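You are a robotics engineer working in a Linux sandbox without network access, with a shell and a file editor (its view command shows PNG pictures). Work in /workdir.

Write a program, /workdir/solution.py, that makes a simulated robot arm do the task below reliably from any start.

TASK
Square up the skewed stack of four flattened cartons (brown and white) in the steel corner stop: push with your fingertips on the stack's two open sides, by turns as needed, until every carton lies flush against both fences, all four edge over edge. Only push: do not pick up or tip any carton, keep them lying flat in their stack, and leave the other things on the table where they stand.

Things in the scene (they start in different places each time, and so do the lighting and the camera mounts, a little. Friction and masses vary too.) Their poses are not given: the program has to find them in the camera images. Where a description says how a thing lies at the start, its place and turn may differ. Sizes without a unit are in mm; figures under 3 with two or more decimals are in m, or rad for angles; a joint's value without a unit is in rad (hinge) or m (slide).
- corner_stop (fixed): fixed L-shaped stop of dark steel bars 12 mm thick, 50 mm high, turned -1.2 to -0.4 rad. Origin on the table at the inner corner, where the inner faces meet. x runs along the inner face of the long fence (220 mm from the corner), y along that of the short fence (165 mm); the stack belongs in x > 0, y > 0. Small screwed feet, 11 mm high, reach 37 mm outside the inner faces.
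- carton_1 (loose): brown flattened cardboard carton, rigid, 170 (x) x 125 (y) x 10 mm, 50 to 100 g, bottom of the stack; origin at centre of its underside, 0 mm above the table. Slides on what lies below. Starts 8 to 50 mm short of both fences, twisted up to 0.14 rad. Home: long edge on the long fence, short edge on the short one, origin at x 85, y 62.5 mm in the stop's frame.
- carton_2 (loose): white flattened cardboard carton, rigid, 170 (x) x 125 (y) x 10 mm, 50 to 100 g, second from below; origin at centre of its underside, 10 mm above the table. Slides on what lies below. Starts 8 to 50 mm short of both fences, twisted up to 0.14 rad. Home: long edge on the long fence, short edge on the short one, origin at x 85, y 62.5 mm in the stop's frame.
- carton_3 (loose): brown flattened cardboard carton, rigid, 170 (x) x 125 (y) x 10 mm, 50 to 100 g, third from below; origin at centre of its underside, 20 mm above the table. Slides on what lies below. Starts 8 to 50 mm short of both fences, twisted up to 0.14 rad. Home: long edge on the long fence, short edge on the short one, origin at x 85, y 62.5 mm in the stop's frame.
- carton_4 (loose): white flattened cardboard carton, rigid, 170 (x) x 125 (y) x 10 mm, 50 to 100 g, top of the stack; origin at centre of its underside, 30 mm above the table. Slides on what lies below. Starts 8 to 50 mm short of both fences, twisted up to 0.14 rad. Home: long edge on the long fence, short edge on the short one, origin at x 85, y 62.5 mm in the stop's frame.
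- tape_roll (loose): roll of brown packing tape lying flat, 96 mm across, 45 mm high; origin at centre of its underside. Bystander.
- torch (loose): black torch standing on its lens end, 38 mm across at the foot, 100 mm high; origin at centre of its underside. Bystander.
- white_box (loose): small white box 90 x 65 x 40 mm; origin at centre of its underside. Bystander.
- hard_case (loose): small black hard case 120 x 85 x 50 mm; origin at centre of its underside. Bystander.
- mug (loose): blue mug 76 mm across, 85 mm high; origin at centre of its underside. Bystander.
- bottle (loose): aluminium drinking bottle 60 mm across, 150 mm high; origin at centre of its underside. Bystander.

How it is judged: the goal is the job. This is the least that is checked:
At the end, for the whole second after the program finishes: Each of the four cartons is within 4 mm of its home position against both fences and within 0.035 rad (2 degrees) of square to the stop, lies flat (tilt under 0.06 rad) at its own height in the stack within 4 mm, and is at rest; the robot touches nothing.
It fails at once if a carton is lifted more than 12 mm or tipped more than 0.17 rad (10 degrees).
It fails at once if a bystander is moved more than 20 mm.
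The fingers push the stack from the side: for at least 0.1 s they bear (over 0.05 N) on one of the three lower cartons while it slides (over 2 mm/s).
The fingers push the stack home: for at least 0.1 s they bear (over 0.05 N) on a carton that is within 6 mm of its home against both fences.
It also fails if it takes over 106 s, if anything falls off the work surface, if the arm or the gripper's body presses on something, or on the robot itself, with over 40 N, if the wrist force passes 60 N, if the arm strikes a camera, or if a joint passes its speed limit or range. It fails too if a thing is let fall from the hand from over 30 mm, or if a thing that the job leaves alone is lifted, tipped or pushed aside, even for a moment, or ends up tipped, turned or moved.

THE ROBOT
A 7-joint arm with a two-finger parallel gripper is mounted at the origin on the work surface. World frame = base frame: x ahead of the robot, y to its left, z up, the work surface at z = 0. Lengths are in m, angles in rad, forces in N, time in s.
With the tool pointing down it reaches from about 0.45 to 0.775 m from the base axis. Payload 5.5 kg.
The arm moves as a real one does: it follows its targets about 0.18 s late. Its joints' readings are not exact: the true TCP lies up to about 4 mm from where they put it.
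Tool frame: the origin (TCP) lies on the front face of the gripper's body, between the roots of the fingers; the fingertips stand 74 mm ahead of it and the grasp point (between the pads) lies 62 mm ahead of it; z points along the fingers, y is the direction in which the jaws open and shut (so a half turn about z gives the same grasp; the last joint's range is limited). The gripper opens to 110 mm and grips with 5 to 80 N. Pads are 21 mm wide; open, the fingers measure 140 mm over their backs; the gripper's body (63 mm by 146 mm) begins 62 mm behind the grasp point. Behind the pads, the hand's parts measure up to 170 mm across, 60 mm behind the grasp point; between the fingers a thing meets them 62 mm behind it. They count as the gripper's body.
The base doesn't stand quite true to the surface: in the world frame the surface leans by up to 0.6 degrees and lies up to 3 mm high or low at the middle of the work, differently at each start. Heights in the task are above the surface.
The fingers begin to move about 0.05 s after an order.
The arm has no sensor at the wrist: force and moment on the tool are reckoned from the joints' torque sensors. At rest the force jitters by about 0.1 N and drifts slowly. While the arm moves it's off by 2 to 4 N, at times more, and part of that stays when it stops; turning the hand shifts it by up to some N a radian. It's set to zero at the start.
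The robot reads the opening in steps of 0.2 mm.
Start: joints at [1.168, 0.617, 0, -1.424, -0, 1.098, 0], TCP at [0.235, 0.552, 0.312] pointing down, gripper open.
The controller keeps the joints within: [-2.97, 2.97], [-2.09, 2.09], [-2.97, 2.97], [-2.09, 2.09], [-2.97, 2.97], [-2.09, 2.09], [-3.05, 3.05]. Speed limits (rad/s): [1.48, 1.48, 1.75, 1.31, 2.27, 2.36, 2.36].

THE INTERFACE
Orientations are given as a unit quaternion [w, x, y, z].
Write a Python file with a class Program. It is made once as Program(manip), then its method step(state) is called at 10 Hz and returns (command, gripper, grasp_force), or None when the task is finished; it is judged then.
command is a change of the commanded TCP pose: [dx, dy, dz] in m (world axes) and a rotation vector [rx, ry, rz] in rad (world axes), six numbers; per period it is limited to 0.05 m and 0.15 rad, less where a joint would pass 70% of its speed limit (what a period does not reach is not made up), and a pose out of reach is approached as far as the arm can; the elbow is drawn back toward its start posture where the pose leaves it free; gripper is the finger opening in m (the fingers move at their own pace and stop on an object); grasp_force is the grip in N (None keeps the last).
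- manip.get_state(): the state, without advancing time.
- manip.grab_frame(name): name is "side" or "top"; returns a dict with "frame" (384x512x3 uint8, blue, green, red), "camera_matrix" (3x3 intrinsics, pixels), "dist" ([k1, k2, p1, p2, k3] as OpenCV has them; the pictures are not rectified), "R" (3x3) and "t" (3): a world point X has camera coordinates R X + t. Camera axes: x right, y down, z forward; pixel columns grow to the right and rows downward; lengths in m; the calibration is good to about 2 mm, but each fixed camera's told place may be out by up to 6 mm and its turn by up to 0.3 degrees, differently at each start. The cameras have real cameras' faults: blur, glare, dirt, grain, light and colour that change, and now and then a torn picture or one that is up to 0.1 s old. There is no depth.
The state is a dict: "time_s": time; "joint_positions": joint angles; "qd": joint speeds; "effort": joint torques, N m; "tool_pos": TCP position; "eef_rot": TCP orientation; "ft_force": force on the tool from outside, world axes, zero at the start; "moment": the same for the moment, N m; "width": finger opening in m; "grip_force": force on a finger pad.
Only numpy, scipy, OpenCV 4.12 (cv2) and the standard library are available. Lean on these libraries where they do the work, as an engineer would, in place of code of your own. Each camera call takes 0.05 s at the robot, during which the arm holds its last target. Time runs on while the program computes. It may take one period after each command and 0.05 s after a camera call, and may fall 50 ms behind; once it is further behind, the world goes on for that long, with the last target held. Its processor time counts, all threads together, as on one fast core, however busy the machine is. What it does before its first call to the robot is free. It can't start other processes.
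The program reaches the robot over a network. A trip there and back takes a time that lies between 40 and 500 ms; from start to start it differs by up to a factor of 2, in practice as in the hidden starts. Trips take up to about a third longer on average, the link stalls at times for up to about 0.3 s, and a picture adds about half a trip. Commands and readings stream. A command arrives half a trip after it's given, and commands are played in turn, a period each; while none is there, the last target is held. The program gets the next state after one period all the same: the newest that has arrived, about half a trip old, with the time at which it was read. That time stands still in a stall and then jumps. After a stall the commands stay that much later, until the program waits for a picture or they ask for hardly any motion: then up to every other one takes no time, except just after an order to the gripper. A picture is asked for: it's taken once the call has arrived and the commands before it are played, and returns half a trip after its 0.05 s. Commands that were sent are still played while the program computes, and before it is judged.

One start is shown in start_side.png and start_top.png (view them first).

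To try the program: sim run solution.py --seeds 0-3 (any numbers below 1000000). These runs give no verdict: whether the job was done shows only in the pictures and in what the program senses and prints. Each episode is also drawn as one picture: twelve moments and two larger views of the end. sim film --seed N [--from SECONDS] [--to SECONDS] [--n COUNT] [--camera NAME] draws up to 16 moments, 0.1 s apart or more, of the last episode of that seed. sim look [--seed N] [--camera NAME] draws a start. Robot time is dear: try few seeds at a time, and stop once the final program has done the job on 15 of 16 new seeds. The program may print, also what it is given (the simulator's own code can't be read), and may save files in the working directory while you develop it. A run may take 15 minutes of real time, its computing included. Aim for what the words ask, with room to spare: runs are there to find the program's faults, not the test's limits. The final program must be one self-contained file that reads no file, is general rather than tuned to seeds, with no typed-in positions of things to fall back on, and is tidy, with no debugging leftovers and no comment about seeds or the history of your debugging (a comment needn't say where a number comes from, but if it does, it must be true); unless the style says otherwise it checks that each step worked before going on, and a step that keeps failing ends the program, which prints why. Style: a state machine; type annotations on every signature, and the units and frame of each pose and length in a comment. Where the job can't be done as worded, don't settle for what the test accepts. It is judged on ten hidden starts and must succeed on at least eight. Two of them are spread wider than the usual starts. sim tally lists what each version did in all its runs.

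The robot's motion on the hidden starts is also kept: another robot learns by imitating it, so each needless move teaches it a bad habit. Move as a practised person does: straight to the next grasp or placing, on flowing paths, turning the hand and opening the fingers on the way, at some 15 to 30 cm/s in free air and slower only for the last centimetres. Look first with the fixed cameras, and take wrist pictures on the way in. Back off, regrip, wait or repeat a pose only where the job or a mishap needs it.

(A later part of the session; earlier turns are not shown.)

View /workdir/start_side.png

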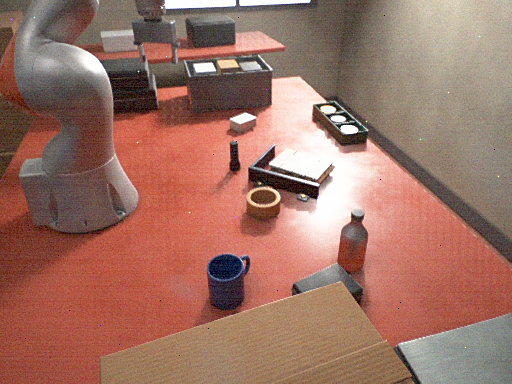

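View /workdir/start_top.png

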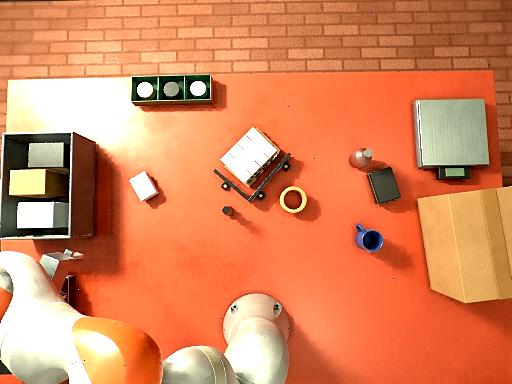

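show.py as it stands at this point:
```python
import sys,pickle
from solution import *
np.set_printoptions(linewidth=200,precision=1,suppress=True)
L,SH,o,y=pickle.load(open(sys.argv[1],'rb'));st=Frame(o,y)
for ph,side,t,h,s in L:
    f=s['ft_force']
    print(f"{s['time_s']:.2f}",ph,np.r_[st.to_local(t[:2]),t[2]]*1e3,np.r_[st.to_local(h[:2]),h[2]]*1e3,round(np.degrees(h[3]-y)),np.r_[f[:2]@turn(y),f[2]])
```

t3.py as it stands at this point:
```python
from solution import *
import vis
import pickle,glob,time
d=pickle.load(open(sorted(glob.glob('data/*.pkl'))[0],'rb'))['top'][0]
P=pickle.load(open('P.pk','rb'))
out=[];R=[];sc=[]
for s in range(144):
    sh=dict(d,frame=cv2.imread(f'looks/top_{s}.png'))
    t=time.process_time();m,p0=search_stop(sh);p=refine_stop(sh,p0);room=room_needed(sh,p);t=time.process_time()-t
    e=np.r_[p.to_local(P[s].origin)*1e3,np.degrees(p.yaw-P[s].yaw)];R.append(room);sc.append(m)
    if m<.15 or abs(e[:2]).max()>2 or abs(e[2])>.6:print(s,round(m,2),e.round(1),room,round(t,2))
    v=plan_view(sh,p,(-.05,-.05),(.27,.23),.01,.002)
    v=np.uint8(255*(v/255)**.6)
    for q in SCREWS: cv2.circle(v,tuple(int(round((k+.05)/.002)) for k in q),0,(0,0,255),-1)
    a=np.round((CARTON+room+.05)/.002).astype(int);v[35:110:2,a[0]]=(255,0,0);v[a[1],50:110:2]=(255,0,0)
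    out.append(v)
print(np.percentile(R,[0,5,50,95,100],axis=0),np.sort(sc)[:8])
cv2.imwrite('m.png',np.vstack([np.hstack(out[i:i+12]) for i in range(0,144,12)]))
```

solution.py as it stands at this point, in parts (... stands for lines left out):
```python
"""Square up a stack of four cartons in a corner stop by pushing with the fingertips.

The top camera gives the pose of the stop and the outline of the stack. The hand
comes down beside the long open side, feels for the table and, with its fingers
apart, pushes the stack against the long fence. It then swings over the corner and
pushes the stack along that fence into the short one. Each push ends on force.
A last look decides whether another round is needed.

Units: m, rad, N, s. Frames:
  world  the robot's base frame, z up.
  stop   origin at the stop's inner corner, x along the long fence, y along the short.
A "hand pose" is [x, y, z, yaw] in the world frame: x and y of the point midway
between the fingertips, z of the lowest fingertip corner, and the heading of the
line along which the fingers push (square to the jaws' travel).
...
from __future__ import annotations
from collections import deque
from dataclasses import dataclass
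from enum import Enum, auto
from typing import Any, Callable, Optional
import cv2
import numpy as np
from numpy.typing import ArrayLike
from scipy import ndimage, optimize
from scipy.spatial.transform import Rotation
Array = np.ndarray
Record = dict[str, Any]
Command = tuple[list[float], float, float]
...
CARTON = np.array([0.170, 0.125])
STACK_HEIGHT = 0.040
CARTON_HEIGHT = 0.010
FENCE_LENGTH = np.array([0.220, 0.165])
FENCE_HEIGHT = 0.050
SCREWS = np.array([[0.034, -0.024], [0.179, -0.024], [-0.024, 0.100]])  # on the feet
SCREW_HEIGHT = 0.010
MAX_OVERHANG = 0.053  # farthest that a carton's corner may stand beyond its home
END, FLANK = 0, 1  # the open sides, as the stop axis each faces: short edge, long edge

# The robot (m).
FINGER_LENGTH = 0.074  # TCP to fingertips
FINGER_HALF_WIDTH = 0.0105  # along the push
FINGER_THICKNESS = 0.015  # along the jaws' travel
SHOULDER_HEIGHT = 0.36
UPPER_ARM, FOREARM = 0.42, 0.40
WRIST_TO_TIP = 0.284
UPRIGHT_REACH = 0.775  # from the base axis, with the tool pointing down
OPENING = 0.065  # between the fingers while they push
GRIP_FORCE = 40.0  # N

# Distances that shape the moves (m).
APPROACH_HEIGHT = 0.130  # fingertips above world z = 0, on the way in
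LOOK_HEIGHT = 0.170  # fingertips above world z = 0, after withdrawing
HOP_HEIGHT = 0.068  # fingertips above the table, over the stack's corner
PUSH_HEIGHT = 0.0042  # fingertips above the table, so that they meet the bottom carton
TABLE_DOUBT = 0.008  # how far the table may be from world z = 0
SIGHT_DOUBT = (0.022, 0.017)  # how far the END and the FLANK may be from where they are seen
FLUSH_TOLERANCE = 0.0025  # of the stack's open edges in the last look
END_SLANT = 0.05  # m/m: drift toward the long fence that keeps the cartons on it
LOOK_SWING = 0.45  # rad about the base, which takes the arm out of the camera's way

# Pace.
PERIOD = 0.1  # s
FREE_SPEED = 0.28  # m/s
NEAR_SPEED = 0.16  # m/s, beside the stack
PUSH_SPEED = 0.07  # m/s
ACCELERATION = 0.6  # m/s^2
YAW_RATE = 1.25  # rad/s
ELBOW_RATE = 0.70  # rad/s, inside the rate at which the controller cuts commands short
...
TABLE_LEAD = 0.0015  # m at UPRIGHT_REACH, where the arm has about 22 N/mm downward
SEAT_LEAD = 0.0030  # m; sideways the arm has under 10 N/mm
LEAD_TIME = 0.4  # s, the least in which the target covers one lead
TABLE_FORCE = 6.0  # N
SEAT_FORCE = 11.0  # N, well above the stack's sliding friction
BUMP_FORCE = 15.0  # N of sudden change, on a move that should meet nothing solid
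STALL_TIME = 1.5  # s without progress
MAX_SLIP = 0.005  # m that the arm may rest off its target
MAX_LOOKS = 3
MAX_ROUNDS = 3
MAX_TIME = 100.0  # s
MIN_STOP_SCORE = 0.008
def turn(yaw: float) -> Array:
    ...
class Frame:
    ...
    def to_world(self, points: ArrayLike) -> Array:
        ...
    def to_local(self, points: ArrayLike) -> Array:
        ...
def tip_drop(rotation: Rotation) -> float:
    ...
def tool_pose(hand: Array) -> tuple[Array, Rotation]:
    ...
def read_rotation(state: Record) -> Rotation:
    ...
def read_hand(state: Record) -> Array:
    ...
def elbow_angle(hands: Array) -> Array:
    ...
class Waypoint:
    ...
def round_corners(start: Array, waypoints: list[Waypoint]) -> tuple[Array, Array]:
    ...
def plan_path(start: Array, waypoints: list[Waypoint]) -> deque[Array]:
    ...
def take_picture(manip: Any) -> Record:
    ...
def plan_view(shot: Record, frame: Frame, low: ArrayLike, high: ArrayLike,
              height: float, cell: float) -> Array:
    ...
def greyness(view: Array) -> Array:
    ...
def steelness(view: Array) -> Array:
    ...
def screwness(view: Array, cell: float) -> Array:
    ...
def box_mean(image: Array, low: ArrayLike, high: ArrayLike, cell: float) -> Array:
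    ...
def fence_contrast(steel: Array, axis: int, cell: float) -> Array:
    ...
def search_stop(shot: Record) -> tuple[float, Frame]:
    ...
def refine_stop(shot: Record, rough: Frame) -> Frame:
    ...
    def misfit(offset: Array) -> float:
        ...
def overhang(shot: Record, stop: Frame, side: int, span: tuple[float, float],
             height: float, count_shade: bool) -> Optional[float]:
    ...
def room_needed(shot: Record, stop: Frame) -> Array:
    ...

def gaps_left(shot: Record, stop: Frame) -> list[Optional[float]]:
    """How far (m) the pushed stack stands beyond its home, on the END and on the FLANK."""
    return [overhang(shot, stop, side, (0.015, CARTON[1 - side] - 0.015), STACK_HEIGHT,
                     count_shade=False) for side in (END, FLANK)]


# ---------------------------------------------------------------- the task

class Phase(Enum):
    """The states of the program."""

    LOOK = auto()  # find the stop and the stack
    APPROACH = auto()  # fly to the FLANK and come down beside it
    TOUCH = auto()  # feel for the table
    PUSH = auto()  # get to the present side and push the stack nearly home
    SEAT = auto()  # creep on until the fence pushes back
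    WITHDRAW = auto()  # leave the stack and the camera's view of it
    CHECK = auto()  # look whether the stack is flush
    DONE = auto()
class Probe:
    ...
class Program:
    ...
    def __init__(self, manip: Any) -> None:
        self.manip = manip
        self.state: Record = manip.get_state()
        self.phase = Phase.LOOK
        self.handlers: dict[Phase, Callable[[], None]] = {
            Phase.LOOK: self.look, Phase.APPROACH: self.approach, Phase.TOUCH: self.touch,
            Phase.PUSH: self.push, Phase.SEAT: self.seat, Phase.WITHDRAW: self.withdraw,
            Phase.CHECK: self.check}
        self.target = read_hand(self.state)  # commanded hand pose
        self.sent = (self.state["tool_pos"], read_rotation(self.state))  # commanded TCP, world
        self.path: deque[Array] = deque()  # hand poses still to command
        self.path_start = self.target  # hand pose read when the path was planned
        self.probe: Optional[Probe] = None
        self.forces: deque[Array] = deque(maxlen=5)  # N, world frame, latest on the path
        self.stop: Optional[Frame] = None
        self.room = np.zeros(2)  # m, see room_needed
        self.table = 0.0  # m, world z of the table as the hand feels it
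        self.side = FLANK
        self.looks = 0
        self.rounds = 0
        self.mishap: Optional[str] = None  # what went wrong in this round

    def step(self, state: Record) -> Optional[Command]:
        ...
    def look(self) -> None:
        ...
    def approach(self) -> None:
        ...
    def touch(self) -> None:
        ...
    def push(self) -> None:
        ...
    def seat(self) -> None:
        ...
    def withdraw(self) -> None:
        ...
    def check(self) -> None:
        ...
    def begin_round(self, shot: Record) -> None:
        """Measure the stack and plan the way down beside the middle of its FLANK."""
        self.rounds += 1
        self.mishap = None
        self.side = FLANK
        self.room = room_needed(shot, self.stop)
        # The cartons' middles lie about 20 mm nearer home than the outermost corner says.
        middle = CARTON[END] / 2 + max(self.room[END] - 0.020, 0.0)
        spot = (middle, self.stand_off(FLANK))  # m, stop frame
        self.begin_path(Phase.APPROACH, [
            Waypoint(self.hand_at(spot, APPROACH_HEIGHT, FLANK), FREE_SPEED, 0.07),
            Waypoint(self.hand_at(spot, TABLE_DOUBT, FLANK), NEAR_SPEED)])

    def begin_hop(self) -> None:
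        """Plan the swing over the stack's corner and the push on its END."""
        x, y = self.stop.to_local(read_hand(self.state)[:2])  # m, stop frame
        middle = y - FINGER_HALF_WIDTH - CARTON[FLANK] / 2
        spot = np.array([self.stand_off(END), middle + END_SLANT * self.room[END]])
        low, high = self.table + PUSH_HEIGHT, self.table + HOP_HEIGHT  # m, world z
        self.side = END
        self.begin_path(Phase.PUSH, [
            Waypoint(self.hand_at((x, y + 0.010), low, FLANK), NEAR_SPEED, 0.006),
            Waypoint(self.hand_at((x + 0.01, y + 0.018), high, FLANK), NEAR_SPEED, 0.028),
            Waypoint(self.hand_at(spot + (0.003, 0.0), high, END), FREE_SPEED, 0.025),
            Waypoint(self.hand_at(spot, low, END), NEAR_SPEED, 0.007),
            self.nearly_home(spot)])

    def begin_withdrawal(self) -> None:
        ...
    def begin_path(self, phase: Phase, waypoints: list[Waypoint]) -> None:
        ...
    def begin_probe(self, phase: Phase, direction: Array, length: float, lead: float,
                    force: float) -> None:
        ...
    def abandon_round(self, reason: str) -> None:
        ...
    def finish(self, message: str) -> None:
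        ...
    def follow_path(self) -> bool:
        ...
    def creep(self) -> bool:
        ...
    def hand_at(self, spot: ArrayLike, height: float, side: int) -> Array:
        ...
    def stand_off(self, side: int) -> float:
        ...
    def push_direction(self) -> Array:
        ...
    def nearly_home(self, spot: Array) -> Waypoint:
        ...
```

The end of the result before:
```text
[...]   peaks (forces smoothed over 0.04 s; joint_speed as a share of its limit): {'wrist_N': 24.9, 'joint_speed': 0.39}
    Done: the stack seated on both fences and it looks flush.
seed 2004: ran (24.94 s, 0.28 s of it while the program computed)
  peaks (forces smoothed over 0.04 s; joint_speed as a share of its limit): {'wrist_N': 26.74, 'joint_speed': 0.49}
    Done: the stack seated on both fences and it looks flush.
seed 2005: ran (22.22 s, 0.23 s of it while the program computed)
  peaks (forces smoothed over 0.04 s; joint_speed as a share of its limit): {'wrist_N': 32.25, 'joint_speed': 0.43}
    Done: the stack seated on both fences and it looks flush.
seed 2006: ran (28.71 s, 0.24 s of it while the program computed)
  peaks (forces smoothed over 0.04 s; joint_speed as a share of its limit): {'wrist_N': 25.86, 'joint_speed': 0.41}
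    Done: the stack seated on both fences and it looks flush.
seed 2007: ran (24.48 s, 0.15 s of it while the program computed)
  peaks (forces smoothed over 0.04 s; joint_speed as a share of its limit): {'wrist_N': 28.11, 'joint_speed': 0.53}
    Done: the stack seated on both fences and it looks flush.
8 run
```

```bash
cd /workdir; sim run solution.py --seeds 2008-2015 | grep -v -e drawn -e printed; sim tally; python3 - <<'E'
import cv2,glob,numpy as np,pickle
from solution import *
d=pickle.load(open(sorted(glob.glob('data/*.pkl'))[0],'rb'))['top'][0]
out=[]
for s in range(2000,2016):
    im=cv2.imread(glob.glob(f'pics/film_*_{s}.png')[0]);top=im[675:,:600];side=im[675:,600:]
    p=search_stop(dict(d,frame=cv2.resize(top,(512,384),interpolation=cv2.INTER_AREA)))[1]
    X=np.r_[p.to_world((.09,.06)),.03][None]
    c=cv2.projectPoints(X,cv2.Rodrigues(d['R'])[0],d['t'],d['camera_matrix'],d['dist'])[0].ravel()*600/512
    e=pickle.load(open(sorted(glob.glob('data/*.pkl'))[0],'rb'))['side'][0]
    k=cv2.projectPoints(X,cv2.Rodrigues(e['R'])[0],e['t'],e['camera_matrix'],e['dist'])[0].ravel()*600/512
    a=cv2.resize(cv2.getRectSubPix(top,(100,100),tuple(c)),(300,300),interpolation=cv2.INTER_CUBIC)
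    b=cv2.resize(cv2.getRectSubPix(side,(130,115),tuple(k)),(340,300),interpolation=cv2.INTER_CUBIC)
    cv2.putText(a,str(s),(4,14),0,.5,(255,255,255));out.append(np.hstack([a,b]))
out+=[out[0]*0]*2
cv2.imwrite('m.png',np.vstack([np.hstack(out[i:i+3]) for i in range(0,18,3)]))
E
```

View /workdir/m.png

```text
seed 2008: ran (25.07 s, 0.09 s of it while the program computed)
  peaks (forces smoothed over 0.04 s; joint_speed as a share of its limit): {'wrist_N': 25.8, 'joint_speed': 0.52}
    Done: the stack seated on both fences and it looks flush.
seed 2009: ran (26.0 s, 0.17 s of it while the program computed)
  peaks (forces smoothed over 0.04 s; joint_speed as a share of its limit): {'wrist_N': 27.15, 'joint_speed': 0.39}
    Done: the stack seated on both fences and it looks flush.
seed 2010: ran (24.24 s, 0.15 s of it while the program computed)
  peaks (forces smoothed over 0.04 s; joint_speed as a share of its limit): {'wrist_N': 25.28, 'joint_speed': 0.42}
    Done: the stack seated on both fences and it looks flush.
seed 2011: ran (28.45 s, 0.21 s of it while the program computed)
  peaks (forces smoothed over 0.04 s; joint_speed as a share of its limit): {'wrist_N': 27.97, 'joint_speed': 0.4}
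    Done: the stack seated on both fences and it looks flush.
seed 2012: ran (23.62 s, 0.26 s of it while the program computed)
  peaks (forces smoothed over 0.04 s; joint_speed as a share of its limit): {'wrist_N': 26.79, 'joint_speed': 0.39}
    Done: the stack seated on both fences and it looks flush.
seed 2013: ran (24.2 s, 0.27 s of it while the program computed)
  peaks (forces smoothed over 0.04 s; joint_speed as a share of its limit): {'wrist_N': 25.05, 'joint_speed': 0.42}
    Done: the stack seated on both fences and it looks flush.
seed 2014: ran (24.51 s, 0.19 s of it while the program computed)
  peaks (forces smoothed over 0.04 s; joint_speed as a share of its limit): {'wrist_N': 28.97, 'joint_speed': 0.52}
    Done: the stack seated on both fences and it looks flush.
seed 2015: ran (27.11 s, 0.12 s of it while the program computed)
  peaks (forces smoothed over 0.04 s; joint_speed as a share of its limit): {'wrist_N': 28.38, 'joint_speed': 0.49}
    Done: the stack seated on both fences and it looks flush.
8 run
version 1, grab.py: 2 runs, on seeds 0-1; peak wrist force 0 N, highest fall 0 mm, largest shift of a thing to be left alone 0 mm
version 2, exp1.py: 1 runs, on seeds 0; peak wrist force 47 N, highest fall 0 mm, largest shift of a thing to be left alone 0 mm
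version 3, dev.py: 2 runs, on seeds 0-1; peak wrist force 28 N, highest fall 0 mm, largest shift of a thing to be left alone 0 mm
version 4, dev.py: 4 runs, on seeds 10-13; peak wrist force 34 N, highest fall 0 mm, largest shift of a thing to be left alone 0 mm
version 5, dev2.py: 1 runs, on seeds 53; peak wrist force 46 N, highest fall 0 mm, largest shift of a thing to be left alone 0 mm
version 6, dev.py: 3 runs, on seeds 72,115-116; peak wrist force 37 N, highest fall 0 mm, largest shift of a thing to be left alone 13 mm
version 7, dev.py: 4 runs, on seeds 500-503; peak wrist force 27 N, highest fall 0 mm, largest shift of a thing to be left alone 0 mm
version 8, solution.py: 8 runs, on seeds 1000-1007; peak wrist force 30 N, highest fall 0 mm, largest shift of a thing to be left alone 0 mm
version 9, dev2.py: 1 runs, on seeds 1000; peak wrist force 26 N, highest fall 0 mm, largest shift of a thing to be left alone 0 mm
version 10, solution.py as it stands: 16 runs, on seeds 2000-2015; peak wrist force 32 N, highest fall 0 mm, largest shift of a thing to be left alone 0 mm
```

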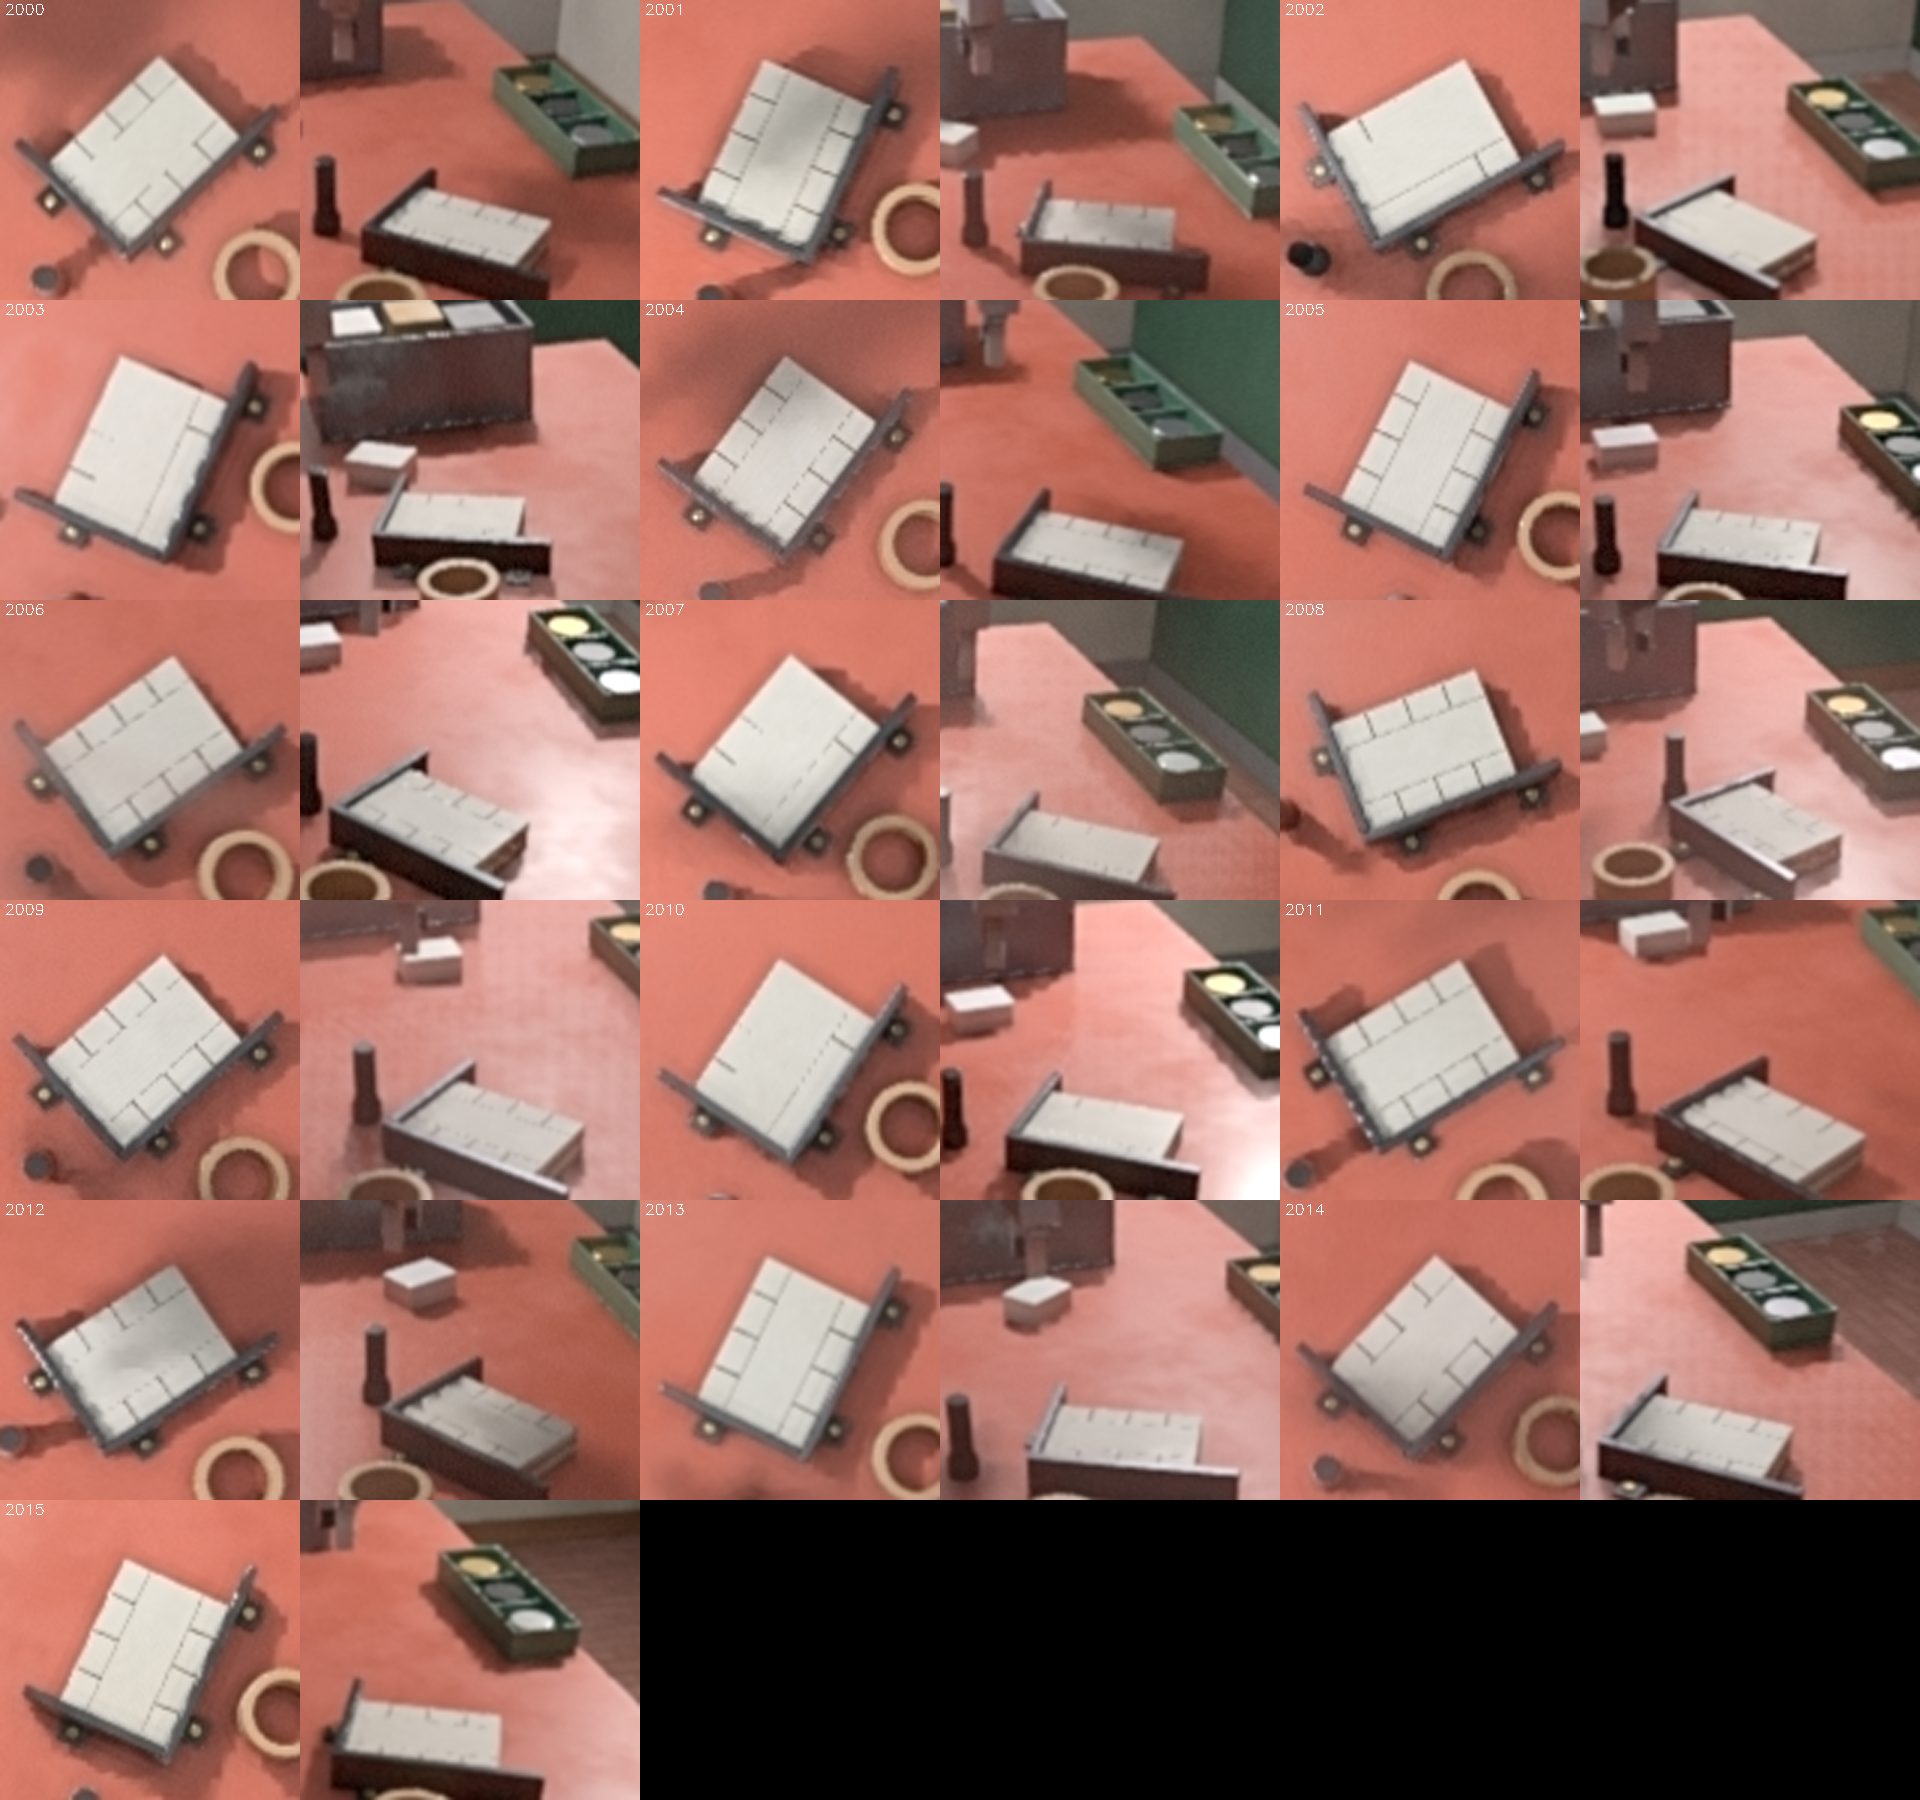

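View /workdir/pics/film_11_72.png

View /workdir/pics/film_13_115.png

```bash
cd /workdir; python3 - <<'E'
import pickle
from solution import *
o=[]
for f in ('25534','20141','14549'):
    L,SH,og,y=pickle.load(open(f'logs/{f}.pk','rb'))
    a,b=SH[0]['frame'],SH[1]['frame'];o.append(np.hstack([a,b,cv2.absdiff(a,b)*3])[40:300])
cv2.imwrite('m.png',np.vstack(o))
E
```

View /workdir/m.png

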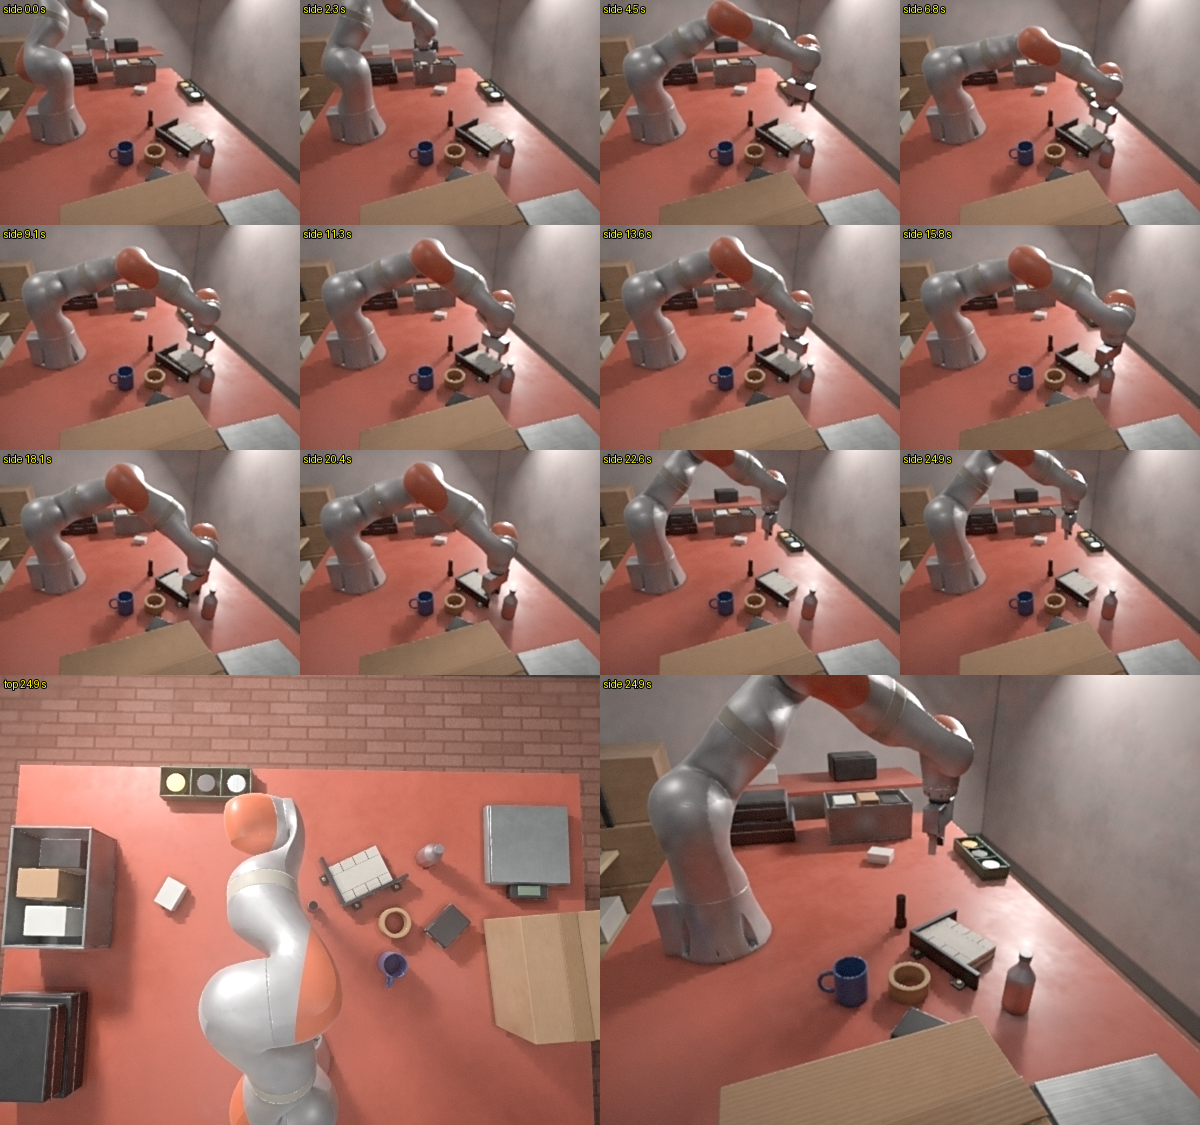

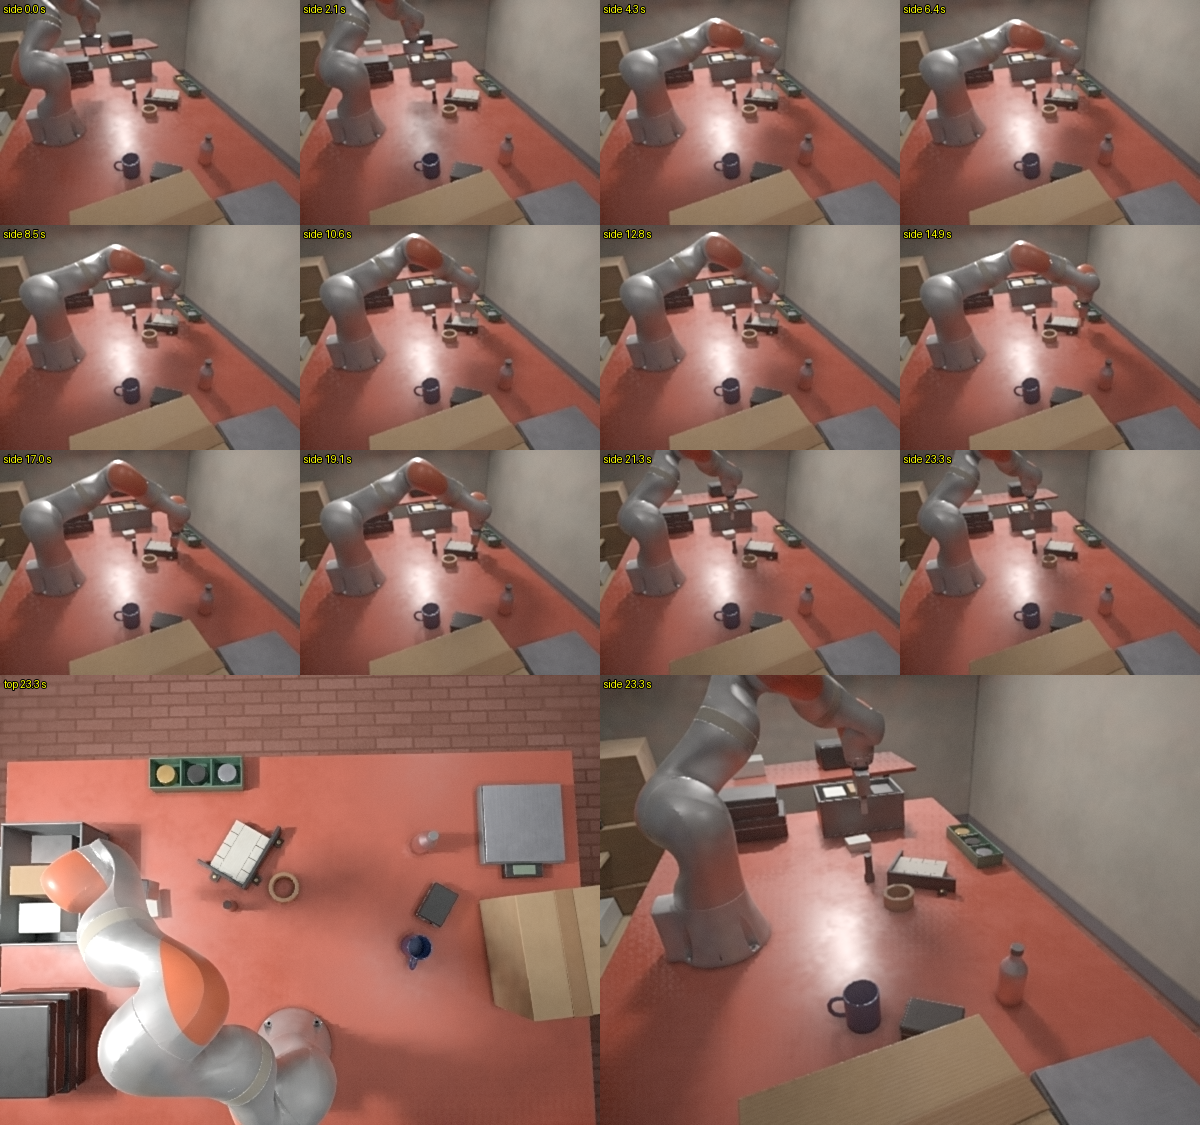

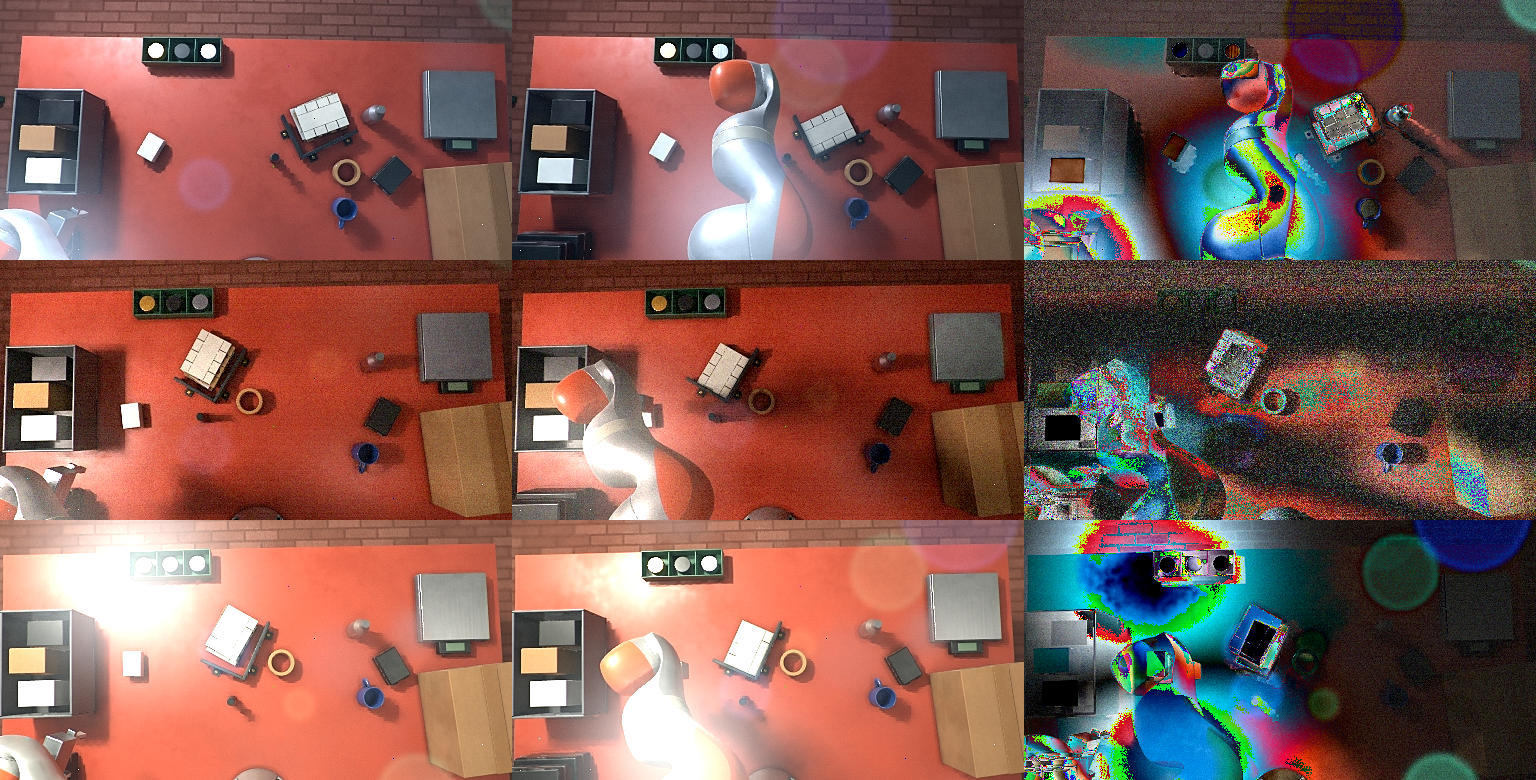

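```bash
cd /workdir; python3 show.py logs/25534.pk | awk '$1>14.5 && $1<17.6'; sim film --seed 72 --from 15.2 --to 16.7 --n 4 --camera side; python3 - <<'E'
import pickle
from solution import *
L,SH,og,y=pickle.load(open(f'logs/25534.pk','rb'));st=Frame(og,y)
o=[]
for z in (0,.1,.15):
    v=np.uint8(plan_view(SH[0],st,(.1,-.1),(.45,.25),z,.0006))
    for k in np.arange(0,.35,.05): v[int(k/.0006),::3]=255;v[::3,int(k/.0006)]=255
    o.append(v)
cv2.imwrite('m.png',np.hstack(o))
E
```

View /workdir/m.png

```text
14.59 PUSH [181.6 110.3  67.4] [138.3 139.4  61.4] 82 [-0.1 -0.3  1.3]
14.68 PUSH [191.6 103.3  67.4] [146.7 134.3  65. ] 77 [ 0.8 -0.8  0.5]
14.80 PUSH [201.6  96.3  67.4] [158.  126.7  66.7] 69 [-0.2 -1.9  1.5]
14.90 PUSH [211.6  89.3  67.4] [167.9 119.9  67.1] 62 [-0.  -1.1 -0. ]
14.98 PUSH [221.5  82.3  67.4] [176.2 114.1  67.2] 56 [ 0.2 -0.8  1.6]
15.08 PUSH [231.5  75.3  67.4] [186.2 107.1  67.3] 49 [-0.5 -1.4  1.5]
15.19 PUSH [241.5  68.4  66.3] [197.   99.6  67.3] 41 [-0.3 -0.8  1.6]
15.30 PUSH [249.1  62.9  61.1] [207.9  92.   67.3] 33 [-1.6 -1.9  0.6]
15.39 PUSH [252.9  59.9  51.6] [217.   85.6  67.4] 27 [ 0.1 -1.8  2.3]
15.49 PUSH [253.1  59.3  36.7] [227.   78.6  67.2] 20 [-0.9 -1.7  1.9]
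15.60 PUSH [252.3  59.3  21.1] [237.5  71.3  65.9] 12 [-0.6 -2.8  2.2]
15.68 PUSH [251.8  59.3   9.8] [244.2  66.5  62.6] 7 [-0.6 -3.7  3. ]
15.79 PUSH [248.8  59.2   4.5] [250.   62.3  54.3] 3 [-1.9 -1.6  4.9]
15.88 PUSH [242.   58.8   3.6] [251.9  60.5  43.3] 1 [ 0.2 -2.4  4.9]
16.00 PUSH [235.1  58.5   3.6] [252.2  59.7  27.2] 0 [-1.3 -2.9  3.3]
16.09 PUSH [228.1  58.1   3.6] [251.6  59.3  16.4] 0 [-0.7 -3.3  0.5]
16.19 PUSH [221.2  57.8   3.6] [249.   59.1   8.8] 0 [-0.5 -2.2  0.6]
16.30 PUSH [214.2  57.4   3.6] [243.7  58.8   5.1] 0 [ 1.2 -3.2  1. ]
16.39 PUSH [207.3  57.1   3.6] [238.1  58.6   4.1] 0 [ 1.  -3.9  1.1]
16.49 PUSH [200.5  56.7   3.6] [231.4  58.3   3.7] 0 [-0.1 -3.9  0.7]
16.59 PUSH [197.5  56.6   3.6] [224.6  58.    3.6] 0 [ 0.5 -3.5  1.4]
16.69 SEAT [196.8  56.6   3.6] [217.7  57.7   3.6] 0 [ 1.3 -2.1  0.4]
16.79 SEAT [196.   56.5   3.6] [210.8  57.4   3.6] 0 [ 2.9 -0.7  1.9]
16.88 SEAT [195.3  56.5   3.6] [204.8  57.1   3.6] 0 [ 1.  -1.6  2.1]
16.98 SEAT [194.5  56.4   3.6] [200.6  56.9   3.6] 0 [-0.2 -1.9  1.1]
17.10 SEAT [194.5  56.4   3.6] [197.8  56.7   3.6] 0 [ 2.1 -2.3  1.7]
17.20 SEAT [193.8  56.4   3.6] [196.6  56.7   3.6] 0 [ 2.8 -1.2  1.4]
17.28 SEAT [193.   56.4   3.6] [195.9  56.6   3.6] 0 [ 2.7 -1.9  1.9]
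17.39 SEAT [192.3  56.3   3.6] [195.1  56.6   3.6] 0 [ 2.4 -1.3  1.5]
17.49 SEAT [191.7  56.3   3.6] [194.7  56.6   3.6] 0 [ 2.4 -1.4  1.4]
picture: /workdir/pics/part_2_72.png
```

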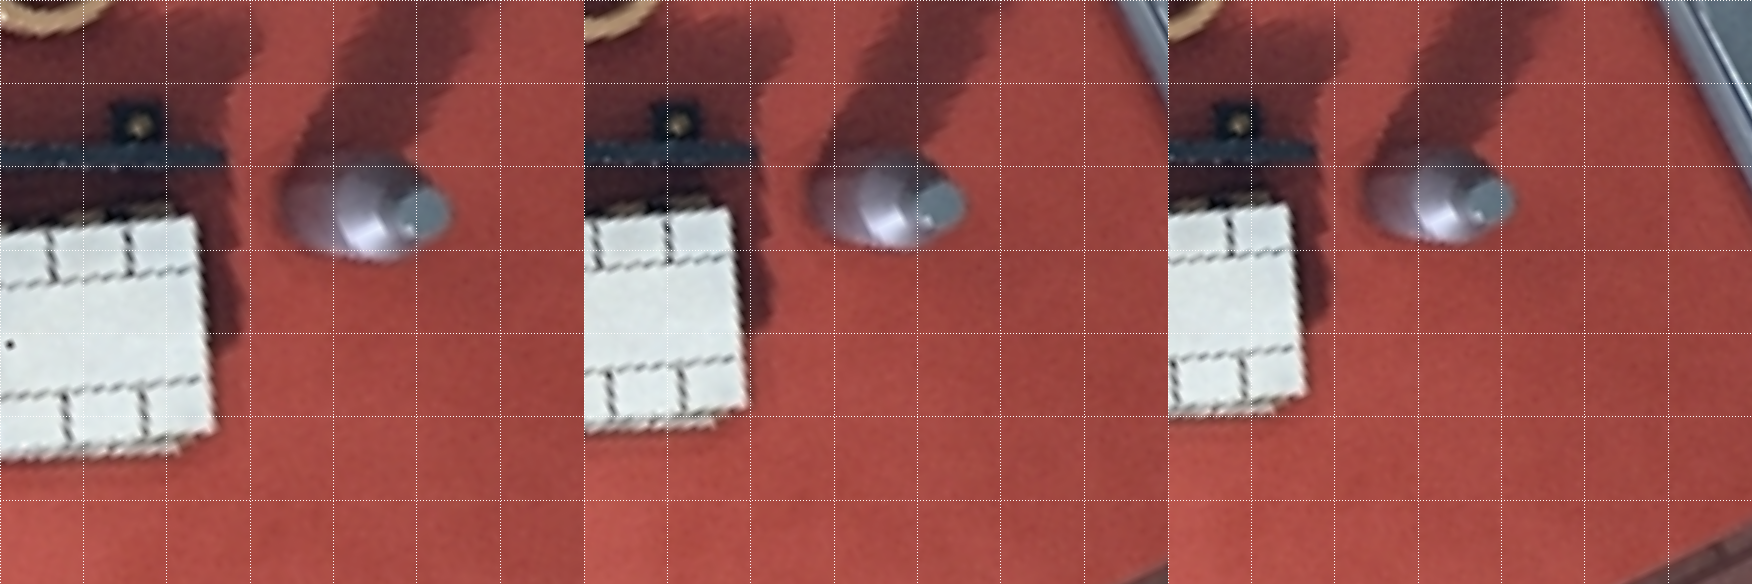

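```bash
cd /workdir; python3 - <<'E'
s=open('solution.py').read()
def rep(a,b):
    global s
    assert s.count(a)==1,a
    s=s.replace(a,b)
rep('''pushes the stack along that fence into the short one. Each push ends on force.
A last look decides whether another round is needed.
''','''pushes the stack along that fence into the short one; if something stands close
behind that side, it keeps aside and uses one finger. Each push ends on force.
A last look decides whether another round is needed.
''')
rep('''SHOULDER_HEIGHT = 0.36
''','''BODY_HALF_SIZE = (0.0315, 0.073)  # the gripper's body: along the push, along the jaws' travel
SHOULDER_HEIGHT = 0.36
''')
rep('''LOOK_SWING =''','''SIDESTEP = 0.083  # of the hand along the END, which leaves one finger on the stack
LOOK_SWING =''')
rep('''# ---------------------------------------------------------------- the task
''','''def sidestep_needed(shot: Record, stop: Frame, stand_off: float) -> bool:
    """Whether a sidestep would spare a thing that stands behind the END.

    stand_off is where the fingers come down (m, stop x).
    """
    cell, height = 0.002, 0.10  # m; at this height the gripper's body would meet it
    low = np.array([0.235, -0.12])  # m, stop frame, just past the long fence
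    foreign = greyness(plan_view(shot, stop, low, (0.45, 0.32), height, cell)) > 0.5
    foreign = ndimage.binary_opening(foreign, np.ones((5, 5)))
    y, x = np.argwhere(foreign).T * cell + low[::-1, None]  # m, stop frame
    # A shiny thing mirrors the table on its near side, hence the wide margin in x.
    near = x < stand_off + BODY_HALF_SIZE[0] + 0.045
    centred, aside = (  # m^2 of things under the gripper's body
        cell**2 * np.sum(near & (np.abs(y - CARTON[FLANK] / 2 - shift) < BODY_HALF_SIZE[1]))
        for shift in (0.0, SIDESTEP))
    return bool(centred > max(1.5e-4, 2 * aside))


# ---------------------------------------------------------------- the task
''')
rep('''        self.table = 0.0 ''','''        self.sidestep = 0.0  # m along stop y, of the hand from the middle of the END
        self.table = 0.0 ''')
rep('''        self.room = room_needed(shot, self.stop)
''','''        self.room = room_needed(shot, self.stop)
        crowded = sidestep_needed(shot, self.stop, self.stand_off(END))
        self.sidestep = SIDESTEP if crowded else 0.0
''')
rep('''        middle = y - FINGER_HALF_WIDTH - CARTON[FLANK] / 2
        spot = np.array([self.stand_off(END), middle + END_SLANT''','''        lane = y - FINGER_HALF_WIDTH - CARTON[FLANK] / 2 + self.sidestep
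        spot = np.array([self.stand_off(END), lane + END_SLANT''')
open('solution.py','w').write(s)
E
for s in $(seq 144 499); do p=$(sim look --seed $s --camera top | awk '{print $2}'); mv $p looks/top_$s.png; done
cat > t8.py <<'E'
import pickle,glob
from solution import *
from multiprocessing import Pool
cv2.setNumThreads(1)
d=pickle.load(open(sorted(glob.glob('data/*.pkl'))[0],'rb'))['top'][0]
def job(s):
    sh=dict(d,frame=cv2.imread(f'looks/top_{s}.png'));m,p=search_stop(sh);p=refine_stop(sh,p);room=room_needed(sh,p)
    so=.17+room[0]+.022+.0105;n=sidestep_needed(sh,p,so)
    c=.002;lo=np.array([-.05,-.1]);v=np.uint8(255*(plan_view(sh,p,lo,(.45,.32),.1,c)/255)**.7)
    g=greyness(plan_view(sh,p,(.245,-.06),(.40,.2),.1,c))[:,:55]
    P=lambda *q:tuple(int(k) for k in (np.array(q)-lo)/c)
    yc=.065+SIDESTEP*n;cv2.rectangle(v,P(so-.0315,yc-.073),P(so+.0315,yc+.073),(0,255,0) if n else (255,0,0))
    cv2.putText(v,str(s),(3,14),0,.5,(255,255,255))
    w=plan_view(sh,p,(.05,.195),(.18,.24),.04,c);t=plan_view(sh,p,(-.05,.185),(.3,.3),.04,c)
    tray=(greyness(t)[5:25,52:112]>.6).mean()
    return s,m,n,(g>.5).sum(),v,tray
R=Pool(4).map(job,range(500))
print(sorted((round(r[1],3),r[0]) for r in R)[:8]);print([r[0] for r in R if r[2]]);print(sorted((round(r[5],2),r[0]) for r in R)[-12:])
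A=[r for r in R if r[2]];B=sorted([r for r in R if not r[2]],key=lambda r:-r[3])
o=[r[4] for r in (A+B)[:34]+sorted(R,key=lambda r:-r[5])[:8]+sorted(R,key=lambda r:r[1])[:6]]
cv2.imwrite('m.png',np.vstack([np.hstack(o[i:i+8]) for i in range(0,48,8)]))
E
python3 t8.py
```

View /workdir/m.png

```text
[(0.011, 472), (0.015, 243), (0.024, 116), (0.049, 157), (0.056, 11), (0.057, 245), (0.057, 459), (0.072, 125)]
[0, 11, 72, 79, 152, 157, 239, 343, 490]
[(np.float64(0.0), 490), (np.float64(0.0), 491), (np.float64(0.0), 492), (np.float64(0.0), 493), (np.float64(0.0), 494), (np.float64(0.0), 495), (np.float64(0.0), 496), (np.float64(0.0), 497), (np.float64(0.0), 498), (np.float64(0.0), 499), (np.float64(0.04), 133), (np.float64(0.38), 116)]
```

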